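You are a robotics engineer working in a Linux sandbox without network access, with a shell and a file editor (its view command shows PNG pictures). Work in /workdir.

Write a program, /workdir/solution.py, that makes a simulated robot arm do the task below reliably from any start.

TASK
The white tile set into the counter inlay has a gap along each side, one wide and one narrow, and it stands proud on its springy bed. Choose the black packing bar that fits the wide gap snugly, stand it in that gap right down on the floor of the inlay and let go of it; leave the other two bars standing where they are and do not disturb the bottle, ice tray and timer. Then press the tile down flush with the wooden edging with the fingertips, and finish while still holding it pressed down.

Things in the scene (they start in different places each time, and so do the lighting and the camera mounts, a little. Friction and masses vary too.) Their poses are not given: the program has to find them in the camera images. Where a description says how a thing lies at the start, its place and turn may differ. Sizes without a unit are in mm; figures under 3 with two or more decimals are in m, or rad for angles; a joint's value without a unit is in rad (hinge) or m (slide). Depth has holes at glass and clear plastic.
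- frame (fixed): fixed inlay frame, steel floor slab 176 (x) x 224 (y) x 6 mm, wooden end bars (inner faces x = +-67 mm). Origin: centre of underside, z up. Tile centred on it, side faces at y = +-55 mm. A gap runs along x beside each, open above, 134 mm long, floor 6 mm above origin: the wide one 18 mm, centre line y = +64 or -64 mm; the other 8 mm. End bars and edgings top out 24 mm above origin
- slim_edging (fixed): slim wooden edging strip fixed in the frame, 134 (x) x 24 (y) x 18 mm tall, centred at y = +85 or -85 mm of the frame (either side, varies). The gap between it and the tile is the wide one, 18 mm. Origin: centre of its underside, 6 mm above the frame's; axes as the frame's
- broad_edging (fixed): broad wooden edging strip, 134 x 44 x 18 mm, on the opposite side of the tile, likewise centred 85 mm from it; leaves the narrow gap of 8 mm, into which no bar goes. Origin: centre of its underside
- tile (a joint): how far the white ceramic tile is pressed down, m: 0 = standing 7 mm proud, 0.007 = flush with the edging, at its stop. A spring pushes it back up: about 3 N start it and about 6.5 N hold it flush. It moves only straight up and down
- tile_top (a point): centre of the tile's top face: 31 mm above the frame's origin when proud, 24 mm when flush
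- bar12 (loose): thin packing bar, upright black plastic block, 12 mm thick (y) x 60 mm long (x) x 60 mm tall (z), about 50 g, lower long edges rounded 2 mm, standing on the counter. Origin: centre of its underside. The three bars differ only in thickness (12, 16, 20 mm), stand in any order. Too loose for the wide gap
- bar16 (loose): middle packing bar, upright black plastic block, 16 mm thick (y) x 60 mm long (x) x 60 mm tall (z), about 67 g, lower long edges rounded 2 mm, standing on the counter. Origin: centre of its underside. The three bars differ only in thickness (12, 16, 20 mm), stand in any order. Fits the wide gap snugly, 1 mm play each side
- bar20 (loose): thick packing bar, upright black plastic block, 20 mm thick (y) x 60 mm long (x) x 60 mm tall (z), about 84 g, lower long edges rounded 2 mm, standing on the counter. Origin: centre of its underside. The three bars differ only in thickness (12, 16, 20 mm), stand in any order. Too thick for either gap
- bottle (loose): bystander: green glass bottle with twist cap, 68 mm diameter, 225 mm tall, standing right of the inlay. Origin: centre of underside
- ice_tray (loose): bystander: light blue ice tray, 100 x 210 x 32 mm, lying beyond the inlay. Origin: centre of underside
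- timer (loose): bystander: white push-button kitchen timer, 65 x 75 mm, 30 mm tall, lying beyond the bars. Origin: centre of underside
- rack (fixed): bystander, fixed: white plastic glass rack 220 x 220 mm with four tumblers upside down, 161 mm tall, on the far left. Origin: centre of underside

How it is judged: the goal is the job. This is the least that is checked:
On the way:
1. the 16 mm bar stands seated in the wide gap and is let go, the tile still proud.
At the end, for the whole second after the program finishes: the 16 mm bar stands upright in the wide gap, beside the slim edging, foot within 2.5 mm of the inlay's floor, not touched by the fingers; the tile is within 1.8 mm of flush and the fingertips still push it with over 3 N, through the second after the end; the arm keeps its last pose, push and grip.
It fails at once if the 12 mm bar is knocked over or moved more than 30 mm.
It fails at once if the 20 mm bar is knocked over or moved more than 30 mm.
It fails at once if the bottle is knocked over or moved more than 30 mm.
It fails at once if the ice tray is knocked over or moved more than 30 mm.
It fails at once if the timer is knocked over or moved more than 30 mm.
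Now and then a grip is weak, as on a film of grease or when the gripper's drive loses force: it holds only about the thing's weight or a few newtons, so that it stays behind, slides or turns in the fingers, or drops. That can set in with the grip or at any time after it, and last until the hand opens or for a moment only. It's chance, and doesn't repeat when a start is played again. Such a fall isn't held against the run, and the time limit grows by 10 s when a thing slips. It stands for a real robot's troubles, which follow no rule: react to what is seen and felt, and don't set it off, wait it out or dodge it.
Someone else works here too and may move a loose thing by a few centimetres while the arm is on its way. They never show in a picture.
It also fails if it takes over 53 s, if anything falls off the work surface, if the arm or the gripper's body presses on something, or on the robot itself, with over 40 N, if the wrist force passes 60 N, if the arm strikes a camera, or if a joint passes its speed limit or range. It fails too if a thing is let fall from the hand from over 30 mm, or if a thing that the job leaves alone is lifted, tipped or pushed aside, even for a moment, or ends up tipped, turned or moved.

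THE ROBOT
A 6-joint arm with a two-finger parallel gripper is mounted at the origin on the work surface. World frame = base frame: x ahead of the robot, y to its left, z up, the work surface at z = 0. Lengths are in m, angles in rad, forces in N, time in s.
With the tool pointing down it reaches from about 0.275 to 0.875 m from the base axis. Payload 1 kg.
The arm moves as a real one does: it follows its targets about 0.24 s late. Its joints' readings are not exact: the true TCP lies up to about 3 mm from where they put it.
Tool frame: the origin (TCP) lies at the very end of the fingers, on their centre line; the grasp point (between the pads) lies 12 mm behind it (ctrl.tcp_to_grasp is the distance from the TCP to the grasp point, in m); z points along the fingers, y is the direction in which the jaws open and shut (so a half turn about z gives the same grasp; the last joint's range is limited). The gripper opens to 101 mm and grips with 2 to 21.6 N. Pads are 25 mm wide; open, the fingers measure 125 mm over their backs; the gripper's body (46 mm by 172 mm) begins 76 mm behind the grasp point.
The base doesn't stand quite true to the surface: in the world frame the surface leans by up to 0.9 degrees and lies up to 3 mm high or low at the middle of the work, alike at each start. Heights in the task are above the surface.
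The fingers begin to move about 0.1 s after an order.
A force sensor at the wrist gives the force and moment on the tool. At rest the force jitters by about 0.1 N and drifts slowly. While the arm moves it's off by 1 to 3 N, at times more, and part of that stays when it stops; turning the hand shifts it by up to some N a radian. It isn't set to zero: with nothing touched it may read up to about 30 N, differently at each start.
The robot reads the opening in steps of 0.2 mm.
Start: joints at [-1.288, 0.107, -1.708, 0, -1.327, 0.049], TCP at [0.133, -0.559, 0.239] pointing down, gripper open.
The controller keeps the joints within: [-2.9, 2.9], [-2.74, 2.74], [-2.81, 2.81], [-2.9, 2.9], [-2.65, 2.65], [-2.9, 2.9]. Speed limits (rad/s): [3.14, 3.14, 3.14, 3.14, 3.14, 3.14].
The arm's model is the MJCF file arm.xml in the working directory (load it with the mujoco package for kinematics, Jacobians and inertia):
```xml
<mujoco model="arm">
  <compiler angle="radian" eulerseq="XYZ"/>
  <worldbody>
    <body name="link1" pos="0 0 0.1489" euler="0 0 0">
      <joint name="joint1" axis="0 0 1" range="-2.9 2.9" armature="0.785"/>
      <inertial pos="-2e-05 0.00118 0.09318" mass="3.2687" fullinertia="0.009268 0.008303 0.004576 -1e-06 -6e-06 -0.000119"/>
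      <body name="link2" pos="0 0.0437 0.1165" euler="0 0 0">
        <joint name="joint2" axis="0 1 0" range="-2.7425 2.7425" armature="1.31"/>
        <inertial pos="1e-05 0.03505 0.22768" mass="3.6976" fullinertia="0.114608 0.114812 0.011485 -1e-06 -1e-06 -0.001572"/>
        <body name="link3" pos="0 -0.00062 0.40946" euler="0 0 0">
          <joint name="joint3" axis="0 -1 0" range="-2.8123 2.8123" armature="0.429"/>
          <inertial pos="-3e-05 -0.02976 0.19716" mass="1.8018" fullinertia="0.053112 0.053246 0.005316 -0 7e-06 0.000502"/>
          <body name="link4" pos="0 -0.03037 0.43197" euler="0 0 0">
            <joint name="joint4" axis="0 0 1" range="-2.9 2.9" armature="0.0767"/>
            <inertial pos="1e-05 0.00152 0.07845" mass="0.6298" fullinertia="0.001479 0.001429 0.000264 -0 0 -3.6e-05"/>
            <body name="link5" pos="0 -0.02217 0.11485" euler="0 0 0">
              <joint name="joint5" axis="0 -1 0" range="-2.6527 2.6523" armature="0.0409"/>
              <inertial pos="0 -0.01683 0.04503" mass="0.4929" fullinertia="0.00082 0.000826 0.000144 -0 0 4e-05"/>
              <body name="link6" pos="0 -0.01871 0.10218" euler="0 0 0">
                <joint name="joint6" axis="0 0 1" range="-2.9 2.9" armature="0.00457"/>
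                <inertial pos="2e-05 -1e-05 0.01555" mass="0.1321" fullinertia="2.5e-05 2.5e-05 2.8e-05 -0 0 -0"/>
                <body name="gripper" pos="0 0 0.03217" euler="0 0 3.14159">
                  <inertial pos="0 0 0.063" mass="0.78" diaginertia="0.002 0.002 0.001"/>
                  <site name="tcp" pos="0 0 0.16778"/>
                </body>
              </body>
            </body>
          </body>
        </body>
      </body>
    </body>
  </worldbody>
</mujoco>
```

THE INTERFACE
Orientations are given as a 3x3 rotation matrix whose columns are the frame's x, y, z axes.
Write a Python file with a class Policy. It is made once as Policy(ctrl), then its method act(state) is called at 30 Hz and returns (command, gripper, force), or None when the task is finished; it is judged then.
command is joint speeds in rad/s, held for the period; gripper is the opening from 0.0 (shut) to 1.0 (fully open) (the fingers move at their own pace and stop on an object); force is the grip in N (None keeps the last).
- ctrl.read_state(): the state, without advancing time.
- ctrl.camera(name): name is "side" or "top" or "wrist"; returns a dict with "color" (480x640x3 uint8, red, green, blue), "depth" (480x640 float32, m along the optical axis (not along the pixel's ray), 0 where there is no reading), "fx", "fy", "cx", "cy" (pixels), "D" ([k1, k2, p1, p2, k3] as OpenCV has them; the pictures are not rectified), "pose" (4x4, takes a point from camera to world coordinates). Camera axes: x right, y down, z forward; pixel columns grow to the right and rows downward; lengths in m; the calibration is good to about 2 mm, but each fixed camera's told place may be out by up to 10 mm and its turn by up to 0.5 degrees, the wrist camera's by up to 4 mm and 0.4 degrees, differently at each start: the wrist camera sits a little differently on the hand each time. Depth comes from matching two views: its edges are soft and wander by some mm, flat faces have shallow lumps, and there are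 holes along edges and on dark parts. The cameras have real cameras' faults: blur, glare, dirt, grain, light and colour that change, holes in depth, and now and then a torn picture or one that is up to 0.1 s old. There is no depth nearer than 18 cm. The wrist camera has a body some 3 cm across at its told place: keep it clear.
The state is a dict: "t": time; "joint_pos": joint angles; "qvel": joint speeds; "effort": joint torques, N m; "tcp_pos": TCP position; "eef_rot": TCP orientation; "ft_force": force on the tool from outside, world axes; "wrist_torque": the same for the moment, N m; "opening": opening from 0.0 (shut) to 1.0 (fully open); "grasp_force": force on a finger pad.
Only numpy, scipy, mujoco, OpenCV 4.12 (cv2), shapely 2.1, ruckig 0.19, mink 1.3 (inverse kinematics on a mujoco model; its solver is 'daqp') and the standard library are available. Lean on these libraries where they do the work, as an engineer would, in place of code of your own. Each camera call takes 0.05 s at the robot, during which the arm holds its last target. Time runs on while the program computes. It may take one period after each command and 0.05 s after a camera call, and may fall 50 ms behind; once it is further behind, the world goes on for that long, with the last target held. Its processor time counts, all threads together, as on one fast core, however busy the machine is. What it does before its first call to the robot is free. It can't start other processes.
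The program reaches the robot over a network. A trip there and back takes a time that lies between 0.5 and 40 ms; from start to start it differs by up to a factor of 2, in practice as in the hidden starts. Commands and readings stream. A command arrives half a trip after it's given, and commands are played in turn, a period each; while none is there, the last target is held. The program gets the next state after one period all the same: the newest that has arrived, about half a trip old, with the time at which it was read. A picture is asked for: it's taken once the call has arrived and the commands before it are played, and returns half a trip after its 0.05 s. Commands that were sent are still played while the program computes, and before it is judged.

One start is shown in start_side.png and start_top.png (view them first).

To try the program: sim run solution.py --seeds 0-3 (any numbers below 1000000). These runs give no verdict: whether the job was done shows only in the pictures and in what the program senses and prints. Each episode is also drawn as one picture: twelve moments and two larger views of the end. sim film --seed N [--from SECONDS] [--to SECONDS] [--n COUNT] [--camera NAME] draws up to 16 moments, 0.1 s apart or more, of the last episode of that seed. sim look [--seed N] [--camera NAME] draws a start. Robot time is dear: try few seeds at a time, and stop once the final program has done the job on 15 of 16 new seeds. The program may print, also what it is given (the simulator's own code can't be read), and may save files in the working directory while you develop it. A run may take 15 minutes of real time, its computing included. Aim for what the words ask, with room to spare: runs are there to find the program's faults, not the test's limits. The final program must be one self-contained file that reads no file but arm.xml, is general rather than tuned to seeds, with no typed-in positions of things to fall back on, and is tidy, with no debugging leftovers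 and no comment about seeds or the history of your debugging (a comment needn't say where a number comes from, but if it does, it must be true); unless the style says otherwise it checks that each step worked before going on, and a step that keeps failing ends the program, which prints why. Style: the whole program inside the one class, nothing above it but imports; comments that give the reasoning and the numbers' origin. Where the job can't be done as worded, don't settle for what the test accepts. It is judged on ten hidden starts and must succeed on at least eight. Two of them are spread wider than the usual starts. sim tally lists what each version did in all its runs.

View /workdir/start_side.png

View /workdir/start_top.png

```bash
cd /workdir; ls -la; sim --help; cat arm.xml | head -5; nproc; python -V
```

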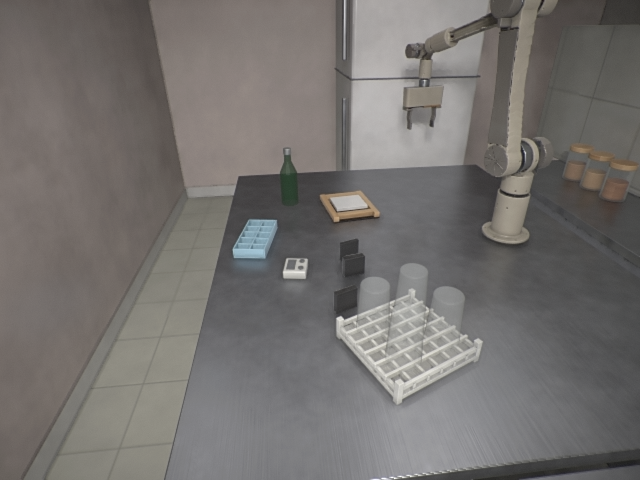

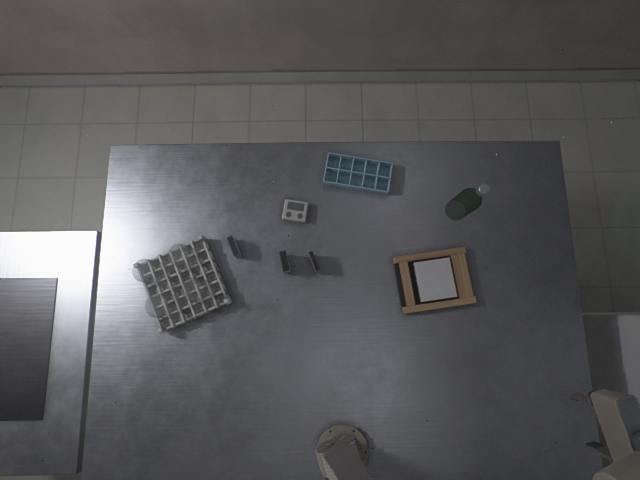

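```text
total 664
drwxr-xr-x  3 agent agent   4096 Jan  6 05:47 .
drwxr-xr-x 23 root  root    4096 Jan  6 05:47 ..
-rw-r--r--  1 agent agent   2086 Jan  1  1970 arm.xml
drwxr-xr-x  2 agent agent   4096 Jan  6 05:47 pics
-rw-r--r--  1 agent agent 333187 Jan  1  1970 start_side.png
-rw-r--r--  1 agent agent 326073 Jan  1  1970 start_top.png
usage: sim [-h] {run,look,film,tally} ...

positional arguments:
  {run,look,film,tally}

options:
  -h, --help            show this help message and exit
<mujoco model="arm">
  <compiler angle="radian" eulerseq="XYZ"/>
  <worldbody>
    <body name="link1" pos="0 0 0.1489" euler="0 0 0">
      <joint name="joint1" axis="0 0 1" range="-2.9 2.9" armature="0.785"/>
4
Python 3.13.15
```

```bash
cd /workdir; sim run --help; sim look --help; sim film --help; sim tally; ls pics; for s in 1 2 3 4; do sim look --seed $s; done; ls pics
```

```text
usage: sim run [-h] [--seeds SEEDS] [--film] program

positional arguments:
  program

options:
  -h, --help     show this help message and exit
  --seeds SEEDS
  --film
usage: sim look [-h] [--seed SEED] [--camera CAMERA]

options:
  -h, --help       show this help message and exit
  --seed SEED
  --camera CAMERA
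usage: sim film [-h] [--seed SEED] [--from START] [--to STOP] [--n N]
                [--camera CAMERA]

options:
  -h, --help       show this help message and exit
  --seed SEED
  --from START
  --to STOP
  --n N
  --camera CAMERA
no runs yet
picture: /workdir/pics/look_1.png
picture: /workdir/pics/look_2.png
picture: /workdir/pics/look_3.png
picture: /workdir/pics/look_4.png
look_1.png
look_2.png
look_3.png
look_4.png
```

```bash
cd /workdir; for s in 1 2 3 4 5 6 7 8 9; do sim look --seed $s --camera top; done; ls pics; python -c "
import cv2,glob
for f in sorted(glob.glob('pics/*')): print(f,cv2.imread(f).shape)"
```

```text
picture: /workdir/pics/look_5.png
picture: /workdir/pics/look_6.png
picture: /workdir/pics/look_7.png
picture: /workdir/pics/look_8.png
picture: /workdir/pics/look_9.png
picture: /workdir/pics/look_10.png
picture: /workdir/pics/look_11.png
picture: /workdir/pics/look_12.png
picture: /workdir/pics/look_13.png
look_1.png
look_10.png
look_11.png
look_12.png
look_13.png
look_2.png
look_3.png
look_4.png
look_5.png
look_6.png
look_7.png
look_8.png
look_9.png
pics/look_1.png (480, 640, 3)
pics/look_10.png (480, 640, 3)
pics/look_11.png (480, 640, 3)
pics/look_12.png (480, 640, 3)
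pics/look_13.png (480, 640, 3)
pics/look_2.png (480, 640, 3)
pics/look_3.png (480, 640, 3)
pics/look_4.png (480, 640, 3)
pics/look_5.png (480, 640, 3)
pics/look_6.png (480, 640, 3)
pics/look_7.png (480, 640, 3)
pics/look_8.png (480, 640, 3)
pics/look_9.png (480, 640, 3)
```

```bash
cd /workdir; python -c "
import cv2,numpy as np
I=[cv2.imread(f'pics/look_{i}.png') for i in range(5,14)]
cv2.imwrite('m.png',np.vstack([np.hstack(I[i:i+3]) for i in (0,3,6)]))"
```

View /workdir/m.png

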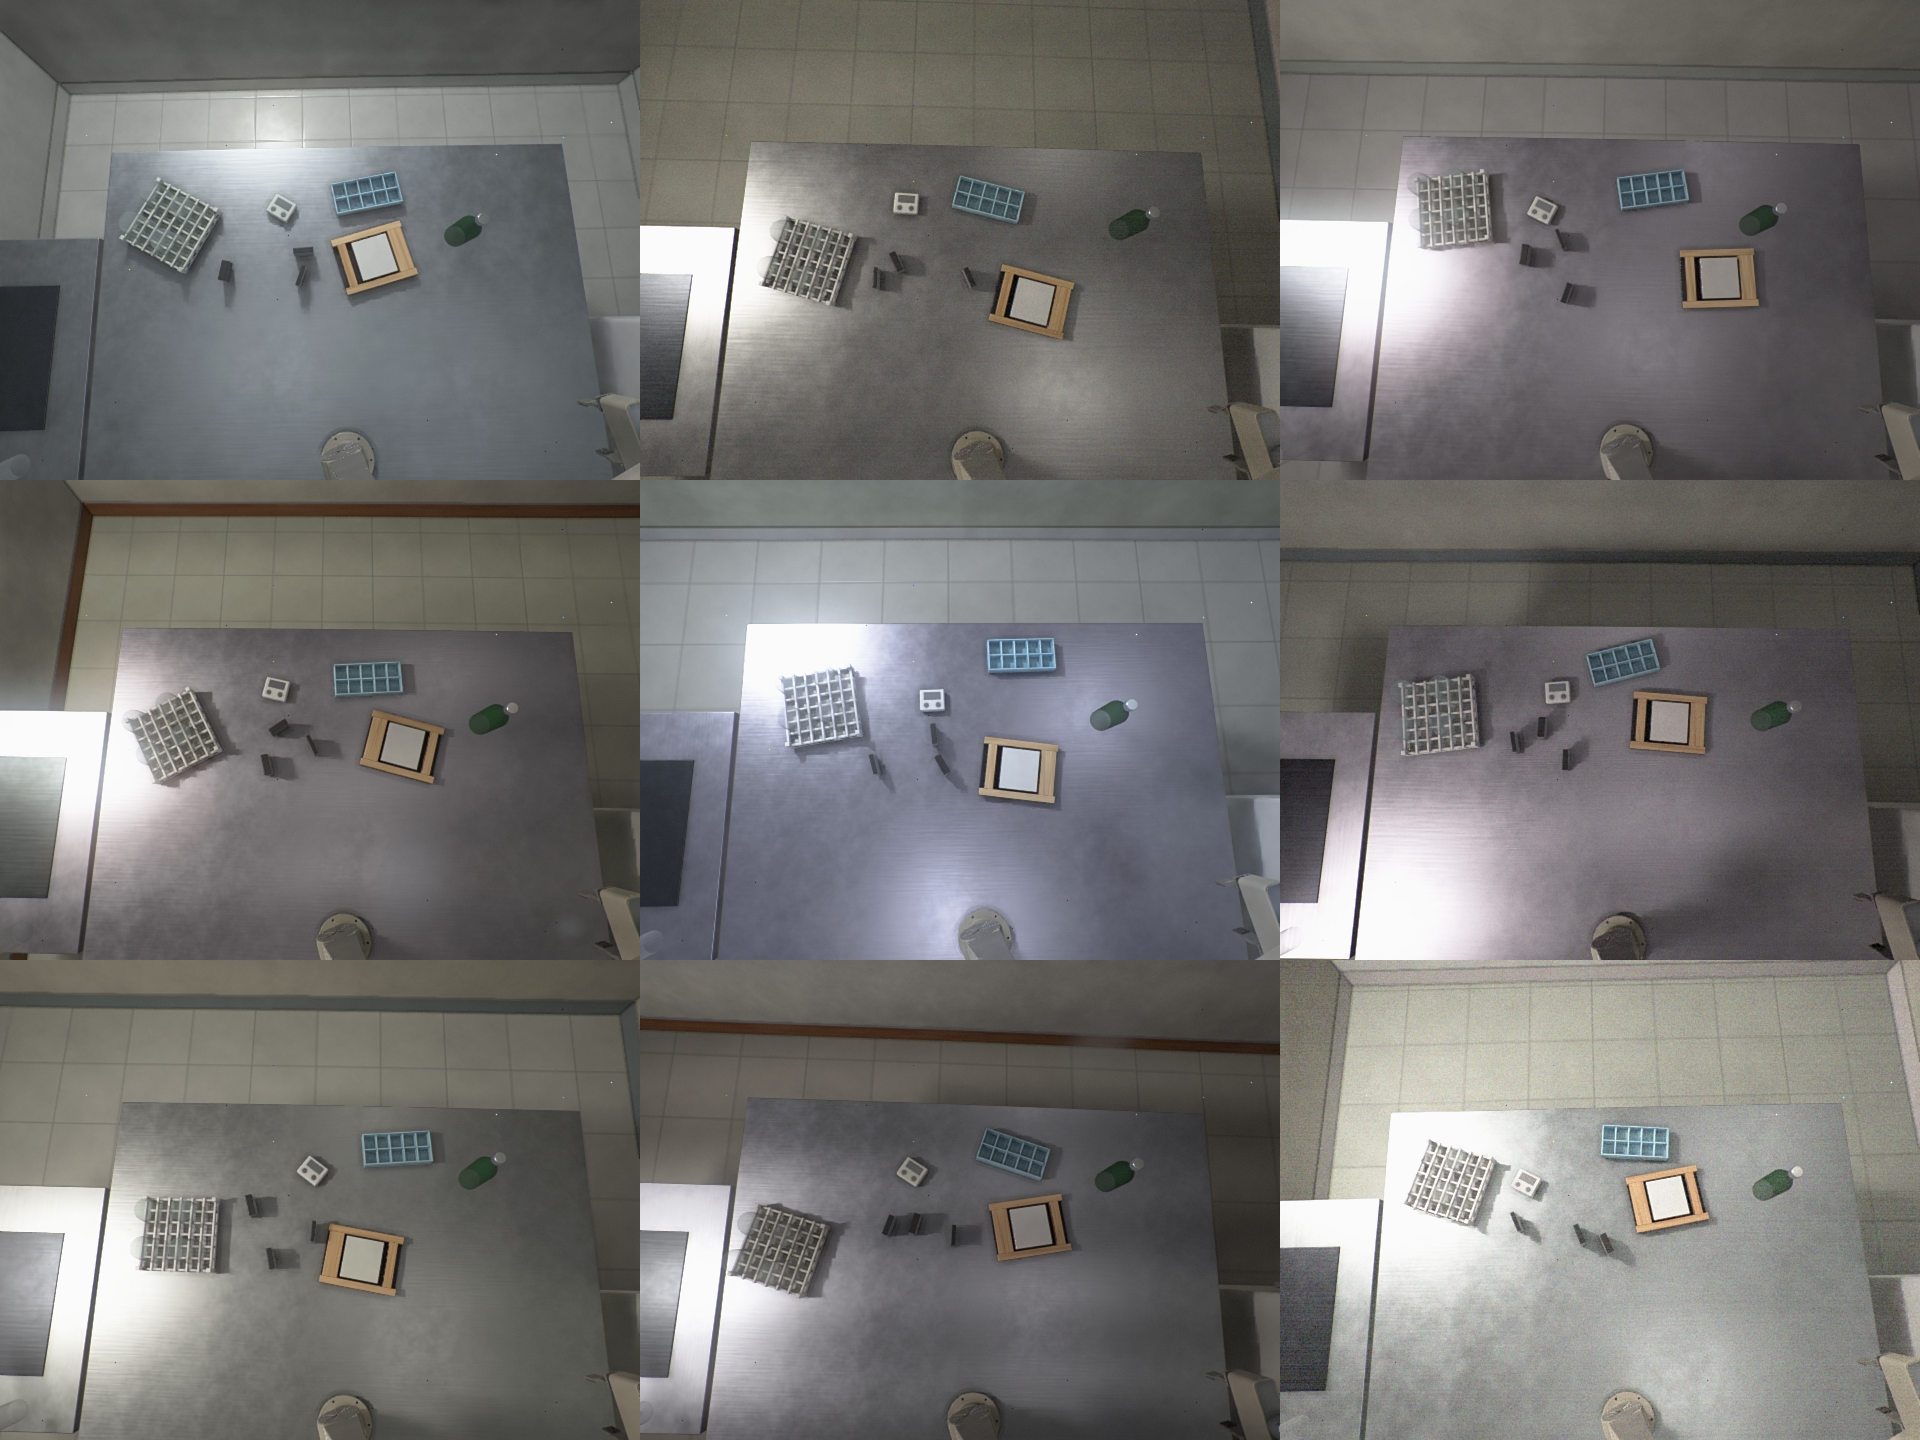

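```bash
cd /workdir; mkdir -p d; cat > probe.py <<'E'
import numpy as np, mujoco, pickle, time, cv2
from ruckig import Ruckig, InputParameter, Trajectory
class Policy:
    def __init__(s, ctrl):
        s.c=ctrl; s.m=mujoco.MjModel.from_xml_path('arm.xml'); s.d=mujoco.MjData(s.m); s.g=None; s.log=[]; s.pics=[]
    def fk(s,q):
        s.d.qpos[:]=q; mujoco.mj_kinematics(s.m,s.d); mujoco.mj_comPos(s.m,s.d)
        return s.d.site_xpos[0].copy(), s.d.site_xmat[0].reshape(3,3).copy()
    def R(s,y): 
        c,n=np.cos(y),np.sin(y); return np.array([[c,n,0],[n,-c,0],[0,0,-1.]])
    def ik(s,p,R,q):
        q=q.copy()
        for i in range(30):
            P,Q=s.fk(q); e=np.r_[p-P,cv2.Rodrigues(R@Q.T)[0].ravel()]
            if np.abs(e).max()<1e-6:break
            J=np.zeros((6,6)); mujoco.mj_jacSite(s.m,s.d,J[:3],J[3:],0)
            dq=np.linalg.solve(J,e); q+=dq*min(1,.4/np.abs(dq).max())
        return q
    def go(s,p,y):
        q1=s.ik(np.array(p),s.R(y),s.q); i=InputParameter(6); i.current_position=s.q; i.target_position=q1
        i.max_velocity=[1.5]*6;i.max_acceleration=[3]*6;i.max_jerk=[20]*6
        t=Trajectory(6); Ruckig(6).calculate(i,t)
        for k in range(1,int(t.duration*30)+2):
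            q=np.array(t.at_time(min(k/30,t.duration))[0]); v=(q-s.q)*30; s.q=q; yield v
        for k in range(25): yield np.zeros(6)
    def snap(s,n):
        c=s.c.camera(n); c['name']=n; c['st']=s.c.read_state(); s.pics.append(c); return c
    def run(s):
        s.q=np.array(s.st['joint_pos']); print(s.st, s.c.tcp_to_grasp)
        for n in ('top','top','top','side','wrist'): c=s.snap(n); print(n,{k:v for k,v in c.items() if k not in('color','depth','st')})
        yield np.zeros(6)
        P,Q=s.fk(s.q); y0=np.arctan2(Q[1,0],Q[0,0]); print(P,Q,y0)
        yield from s.go([.2,-.45,.32],y0+.1)
        y=y0+1.288+.049
        for p in ([.5,-.17,.25],[.5,-.17,.15],[.5,.15,.25],[.5,.15,.15]):
            yield from s.go(p,y); s.snap('wrist'); s.snap('wrist'); yield np.zeros(6)
        pickle.dump((s.pics,s.log),open('d/p%d.pkl'%(time.time()*10%1e7),'wb'))
    def act(s,st):
        s.st=st
        if s.g is None: s.g=s.run()
        v=next(s.g,None)
        if v is None: return None
        s.log.append((st,s.q.copy()))
        return v,1.0,None
E
sim run probe.py --seeds 1; ls d pics
```

```text
seed 1: ran (10.9 s)
  peaks (forces smoothed over 0.04 s; joint_speed as a share of its limit): {'wrist_N': 1.44, 'joint_speed': 0.39}
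  printed:
    {'t': 0.0, 'joint_pos': array([-1.28793843,  0.10649674, -1.72191245,  0.00267153, -1.32677063,
            0.04900648]), 'qvel': array([ 0.00049274,  0.00402172, -0.00623457,  0.00222433,  0.00239411,
            0.00139132]), 'effort': array([-1.46110509e-01, -1.69158976e+01,  1.36618302e+01, -6.86355006e-01,
           -1.05294000e-02,  5.74545256e-02]), 'tcp_pos': array([ 0.13227764, -0.55323236,  0.23101861]), 'eef_rot': array([[ 0.23107181, -0.97293583, -0.00130246],
           [-0.97284027, -0.23106755,  0.01376952],
           [-0.01369781, -0.00191466, -0.99990435]]), 'ft_force': array([ 1.00719846, -6.91264215, -3.07190663]), 'wrist_torque': array([ 0.01945368, -0.00500338,  0.02652948]), 'grasp_force': 0.0, 'opening': 1.0007444907683145} 0.0115
    top {'fx': 393.61, 'fy': 393.09, 'cx': 317.26, 'cy': 241.02, 'D': array([-0.04968,  0.05976, -0.0006 ,  0.00123, -0.02101]), 'pose': array([[-0.01955491, -0.97855409,  0.20505974,  0.37350238],
           [-0.99973051,  0.02170403,  0.00823627,  0.0750031 ],
           [-0.01251026, -0.20484342, -0.9787148 ,  1.1979265 ],
           [ 0.        ,  0.        ,  0.        ,  1.        ]]), 'name': 'top'}
    top {'fx': 393.61, 'fy': 393.09, 'cx': 317.26, 'cy': 241.02, 'D': array([-0.04968,  0.05976, -0.0006 ,  0.00123, -0.02101]), 'pose': array([[-0.01955491, -0.97855409,  0.20505974,  0.37350238],
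           [-0.99973051,  0.02170403,  0.00823627,  0.0750031 ],
           [-0.01251026, -0.20484342, -0.9787148 ,  1.1979265 ],
           [ 0.        ,  0.        ,  0.        ,  1.        ]]), 'name': 'top'}
    top {'fx': 393.61, 'fy': 393.09, 'cx': 317.26, 'cy': 241.02, 'D': array([-0.04968,  0.05976, -0.0006 ,  0.00123, -0.02101]), 'pose': array([[-0.01955491, -0.97855409,  0.20505974,  0.37350238],
           [-0.99973051,  0.02170403,  0.00823627,  0.0750031 ],
           [-0.01251026, -0.20484342, -0.9787148 ,  1.1979265 ],
           [ 0.        ,  0.        ,  0.        ,  1.        ]]), 'name': 'top'}
    side {'fx': 391.97, 'fy': 391.51, 'cx': 324.31, 'cy': 243.04, 'D': array([-5.293e-02,  5.821e-02,  7.000e-05,  2.400e-04, -1.911e-02]), 'pose': array([[-0.99253954,  0.08366731, -0.08868513,  0.71997364],
           [ 0.11831361,  0.48526327, -0.86632641,  1.07710552],
           [-0.02944757, -0.87035587, -0.49154197,  0.61431948],
           [ 0.        ,  0.        ,  0.        ,  1.        ]]), 'name': 'side'}
    wrist {'fx': 432.06, 'fy': 431.51, 'cx': 321.39, 'cy': 242.67, 'D': array([-0.05527,  0.06271, -0.00089,  0.00088, -0.02046]), 'pose': array([[-0.97274479, -0.21975023, -0.07400947,  0.15669538],
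           [-0.23187206,  0.9194923 ,  0.31744174, -0.63604523],
           [-0.00170676,  0.32595053, -0.94538529,  0.37775947],
           [ 0.        ,  0.        ,  0.        ,  1.        ]]), 'name': 'wrist'}
    [ 0.13227764 -0.55323236  0.23101861] [[ 0.23107439 -0.97293521 -0.00130246]
     [-0.97283966 -0.23107013  0.01376952]
     [-0.01369781 -0.0019147  -0.99990435]] -1.337592226842748
seed 1 drawn, picture: /workdir/pics/film_1_1.png
1 run
d:
p2145681.pkl

pics:
film_1_1.png
look_1.png
look_10.png
look_11.png
look_12.png
look_13.png
look_2.png
look_3.png
look_4.png
look_5.png
look_6.png
look_7.png
look_8.png
look_9.png
```

```bash
cd /workdir; cat > v.py <<'E'
import pickle,sys,numpy as np,cv2
np.set_printoptions(precision=4,suppress=True,linewidth=160)
pics,log=pickle.load(open(sys.argv[1],'rb'))
def world(c):
    K=np.array([[c['fx'],0,c['cx']],[0,c['fy'],c['cy']],[0,0,1]])
    u,v=np.meshgrid(np.arange(640.),np.arange(480.))
    n=cv2.undistortPoints(np.stack([u,v],-1).reshape(-1,1,2),K,c['D']).reshape(480,640,2)
    P=np.dstack([n,np.ones((480,640))])*c['depth'][...,None]
    return P@c['pose'][:3,:3].T+c['pose'][:3,3]
rows=[]
for i in (0,5,7,9,11):
    c=pics[i]; W=world(c); h=cv2.applyColorMap(np.clip((W[...,2]+.015)/.09*255,0,255).astype('u1'),cv2.COLORMAP_TURBO); h[c['depth']==0]=255
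    rows.append(np.vstack([c['color'][...,::-1],h]))
    T=np.eye(4);T[:3,:3]=c['st']['eef_rot'];T[:3,3]=c['st']['tcp_pos']
    if i: print(np.linalg.inv(T)@c['pose'])
cv2.imwrite('m.png',np.hstack(rows[:3]));cv2.imwrite('m2.png',np.hstack(rows[3:]))
for st,q in log[::6]: print(round(st['t'],3),(st['joint_pos']-q)*1000,st['ft_force'],st['tcp_pos'])
E
python v.py d/p*.pkl
```

View /workdir/m.png

View /workdir/m2.png

View /workdir/pics/film_1_1.png

```text
[[ 0.0005 -0.9499 -0.3127  0.0842]
 [ 1.      0.0003  0.0005 -0.0047]
 [-0.0004 -0.3127  0.9499 -0.148 ]
 [ 0.      0.      0.      1.    ]]
[[ 0.0007 -0.9499 -0.3126  0.0843]
 [ 1.      0.0005  0.0006 -0.0047]
 [-0.0004 -0.3126  0.9499 -0.1481]
 [ 0.      0.      0.      1.    ]]
[[ 0.0006 -0.9498 -0.3128  0.0843]
 [ 1.      0.0004  0.0006 -0.0047]
 [-0.0004 -0.3128  0.9498 -0.148 ]
 [ 0.      0.      0.      1.    ]]
[[ 0.0007 -0.9499 -0.3126  0.0843]
 [ 1.      0.0005  0.0006 -0.0048]
 [-0.0004 -0.3126  0.9499 -0.1481]
 [ 0.      0.      0.      1.    ]]
0.0 [0. 0. 0. 0. 0. 0.] [ 1.0072 -6.9126 -3.0719] [ 0.1323 -0.5532  0.231 ]
0.5 [-25.7261  26.2395  14.2832   0.7236  23.7727 -18.1199] [ 1.1191 -6.3458 -3.0529] [ 0.1322 -0.553   0.2308]
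0.7 [-91.8871 119.4326  34.6494  -0.9307  68.6225 -38.7034] [ 0.8683 -7.3758 -5.3752] [ 0.1405 -0.5441  0.2409]
0.9 [-98.8269 121.4415  42.9863  -0.2827  76.8963 -44.4759] [ 1.2169 -6.1938 -3.1972] [ 0.1687 -0.5139  0.2804]
1.1 [-35.7813  37.9938  29.9452   0.2204  30.0543 -21.0205] [ 0.7185 -5.6357 -2.4896] [ 0.1931 -0.4765  0.3174]
1.3 [-8.3797  8.1248 16.5621 -1.7497  7.247  -5.3992] [ 1.2851 -6.0005 -2.1509] [ 0.1996 -0.4594  0.3251]
1.5 [-2.5754  3.0233 14.2924 -2.4914  1.441  -1.1841] [ 1.4352 -6.5441 -3.1376] [ 0.2007 -0.4558  0.3264]
1.7 [-1.0964  1.5149 14.2214 -2.6393  0.0025 -0.2401] [ 1.477  -6.3233 -3.1471] [ 0.2011 -0.4551  0.3271]
1.9 [-0.5683  0.6234 14.3328 -2.6624 -0.4554  0.0759] [ 1.6349 -6.3298 -3.0842] [ 0.2013 -0.4548  0.3275]
2.1 [-39.7    -16.8727  17.6567  -3.0393 -19.8319  37.8018] [ 1.1365 -6.1629 -2.9126] [ 0.2018 -0.4547  0.3276]
2.3 [-162.9413  -26.9926   18.7705   -3.8627  -31.8324   98.8455] [ 1.8312 -5.9875 -2.8088] [ 0.2179 -0.4518  0.3205]
2.5 [-299.0063  -28.4711   18.9333   -4.0955  -34.5596  119.921 ] [ 2.3833 -5.2985 -2.8472] [ 0.2742 -0.4282  0.3084]
2.7 [-317.8996  -28.4193   19.3261   -3.1847  -34.5539  124.9204] [ 3.1    -6.9048 -1.4603] [ 0.3649 -0.3648  0.2956]
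2.9 [-208.1567  -28.5335   19.4232   -1.6389  -34.9401  118.6021] [ 2.7411 -1.6456 -2.9672] [ 0.4444 -0.2754  0.2825]
3.1 [-73.3324 -17.709   18.1693  -1.1056 -21.9055  53.3455] [ 3.1976 -1.2007 -3.5255] [ 0.4871 -0.2068  0.2691]
3.3 [-16.4341  -3.2261  14.715   -1.7349  -6.3989  13.8628] [ 2.3687 -0.8985 -3.7068] [ 0.5011 -0.1799  0.2596]
3.5 [-4.631  -0.6511 14.8298 -2.7095 -1.8668  3.1072] [ 2.5348 -0.9966 -3.5314] [ 0.5045 -0.1747  0.2584]
3.7 [-1.9552 -0.1141 14.5269 -2.7967 -0.7479  0.6438] [ 2.5325 -1.3517 -3.6078] [ 0.5051 -0.1734  0.258 ]
3.9 [-0.8181  0.1217 14.3789 -2.8003 -0.5035  0.1193] [ 2.1585 -0.9481 -3.3509] [ 0.5053 -0.1728  0.2578]
4.225 [-0.1255 -7.0846 22.1362 -2.8056 -8.3242  0.0006] [ 2.3994 -1.0454 -3.5911] [ 0.5055 -0.1725  0.2576]
4.425 [  0.0214 -34.0023  62.5776  -3.0791 -83.0368  -0.0068] [ 2.432  -2.3274 -1.4327] [ 0.506  -0.1726  0.2518]
4.625 [  -0.0181  -40.4994   73.5016   -2.8644 -111.9499   -0.008 ] [ 4.0094 -1.4986 -2.8376] [ 0.5075 -0.173   0.219 ]
4.825 [ -0.0411 -18.7172  40.6207  -2.78   -45.4408  -0.0053] [ 2.6625 -0.7956 -4.0564] [ 0.5083 -0.1732  0.1806]
5.025 [ -0.0296  -3.7753  20.7335  -2.9066 -11.5642  -0.0075] [ 2.49   -1.4941 -3.1592] [ 0.5072 -0.1729  0.1626]
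5.225 [-0.0197 -1.225  16.6333 -2.8259 -2.9142 -0.0048] [ 2.5907 -0.8333 -2.8719] [ 0.5074 -0.1729  0.1591]
5.425 [-0.0094 -0.41   15.1767 -2.7508 -0.9048 -0.0051] [ 2.4662 -1.2907 -3.0839] [ 0.5072 -0.1728  0.158 ]
5.625 [-0.0167  0.0478 14.5818 -2.707  -0.5058 -0.0059] [ 2.2915 -1.186  -2.9075] [ 0.507  -0.1728  0.1574]
5.95 [-15.4296  10.0563   4.5716  -2.6942  13.4725 -15.4137] [ 2.1378 -1.2213 -3.0237] [ 0.5069 -0.1727  0.1572]
6.15 [-116.6017   25.5784  -12.2295   -3.3296   45.8755 -114.3292] [ 2.3202 -1.8274 -3.8959] [ 0.5082 -0.1656  0.1619]
6.35 [-245.6184   27.7581  -13.0651   -3.802    57.7338 -242.1975] [ 1.4617 -2.6743 -3.9764] [ 0.5223 -0.1217  0.1818]
6.55 [-261.8661   28.4001  -13.6481   -2.6641   61.1473 -260.7378] [ 2.374   0.2314 -1.7821] [ 0.5343 -0.0281  0.2027]
6.75 [-151.5134   27.9043  -13.9916   -0.8635   57.5285 -154.9725] [ 3.3987 -0.4249 -2.5212] [0.527  0.0725 0.2242]
6.95 [-43.3317  11.0105   1.9494  -0.7678  21.7843 -48.4893] [ 0.4978  0.0379 -2.4153] [0.513  0.1301 0.2453]
7.15 [ -9.8339   2.508   10.7817  -2.0142   5.0333 -11.4352] [ 2.1598 -0.4127 -2.8883] [0.5074 0.1465 0.2545]
7.35 [-3.2995  1.19   13.0004 -2.5943  0.8099 -2.4373] [ 1.9788 -1.7188 -2.9678] [0.5061 0.1496 0.2564]
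7.55 [-1.4519  0.7276 13.8471 -2.6567 -0.1733 -0.4898] [ 2.1408 -1.5162 -3.0892] [0.5059 0.1505 0.2571]
7.75 [-0.5642  0.4563 14.1731 -2.6697 -0.3811 -0.0922] [ 2.4749 -1.7286 -2.7536] [0.5059 0.151  0.2575]
8.075 [ -0.0841 -17.566   36.1055  -2.6694 -26.6591  -0.0098] [ 2.5704 -1.4729 -2.8642] [0.5058 0.1512 0.2576]
8.275 [   0.0237  -39.2675   71.5919   -2.9999 -106.8978   -0.0039] [ 1.7751 -1.2876 -1.9359] [0.5072 0.1517 0.2449]
8.475 [  0.003  -38.6276  68.6829  -2.8884 -92.8978  -0.0072] [ 3.1757 -0.9672 -4.1112] [0.5096 0.1526 0.2071]
8.675 [ -0.0793 -11.3187  30.7035  -2.6621 -30.3411  -0.0016] [ 1.9313 -1.6328 -4.8685] [0.5076 0.1519 0.1715]
8.875 [-0.0225 -2.8325 19.5011 -2.9301 -7.2639 -0.0072] [ 2.2954 -1.5009 -2.8073] [0.5081 0.152  0.1614]
9.075 [-0.0113 -0.9204 16.0679 -2.9234 -1.9163 -0.0055] [ 2.3989 -1.559  -3.2448] [0.5077 0.1519 0.1587]
9.275 [-0.0278 -0.2128 14.9171 -2.8697 -0.7223  0.001 ] [ 2.4015 -1.1931 -3.1244] [0.5074 0.1518 0.1577]
```

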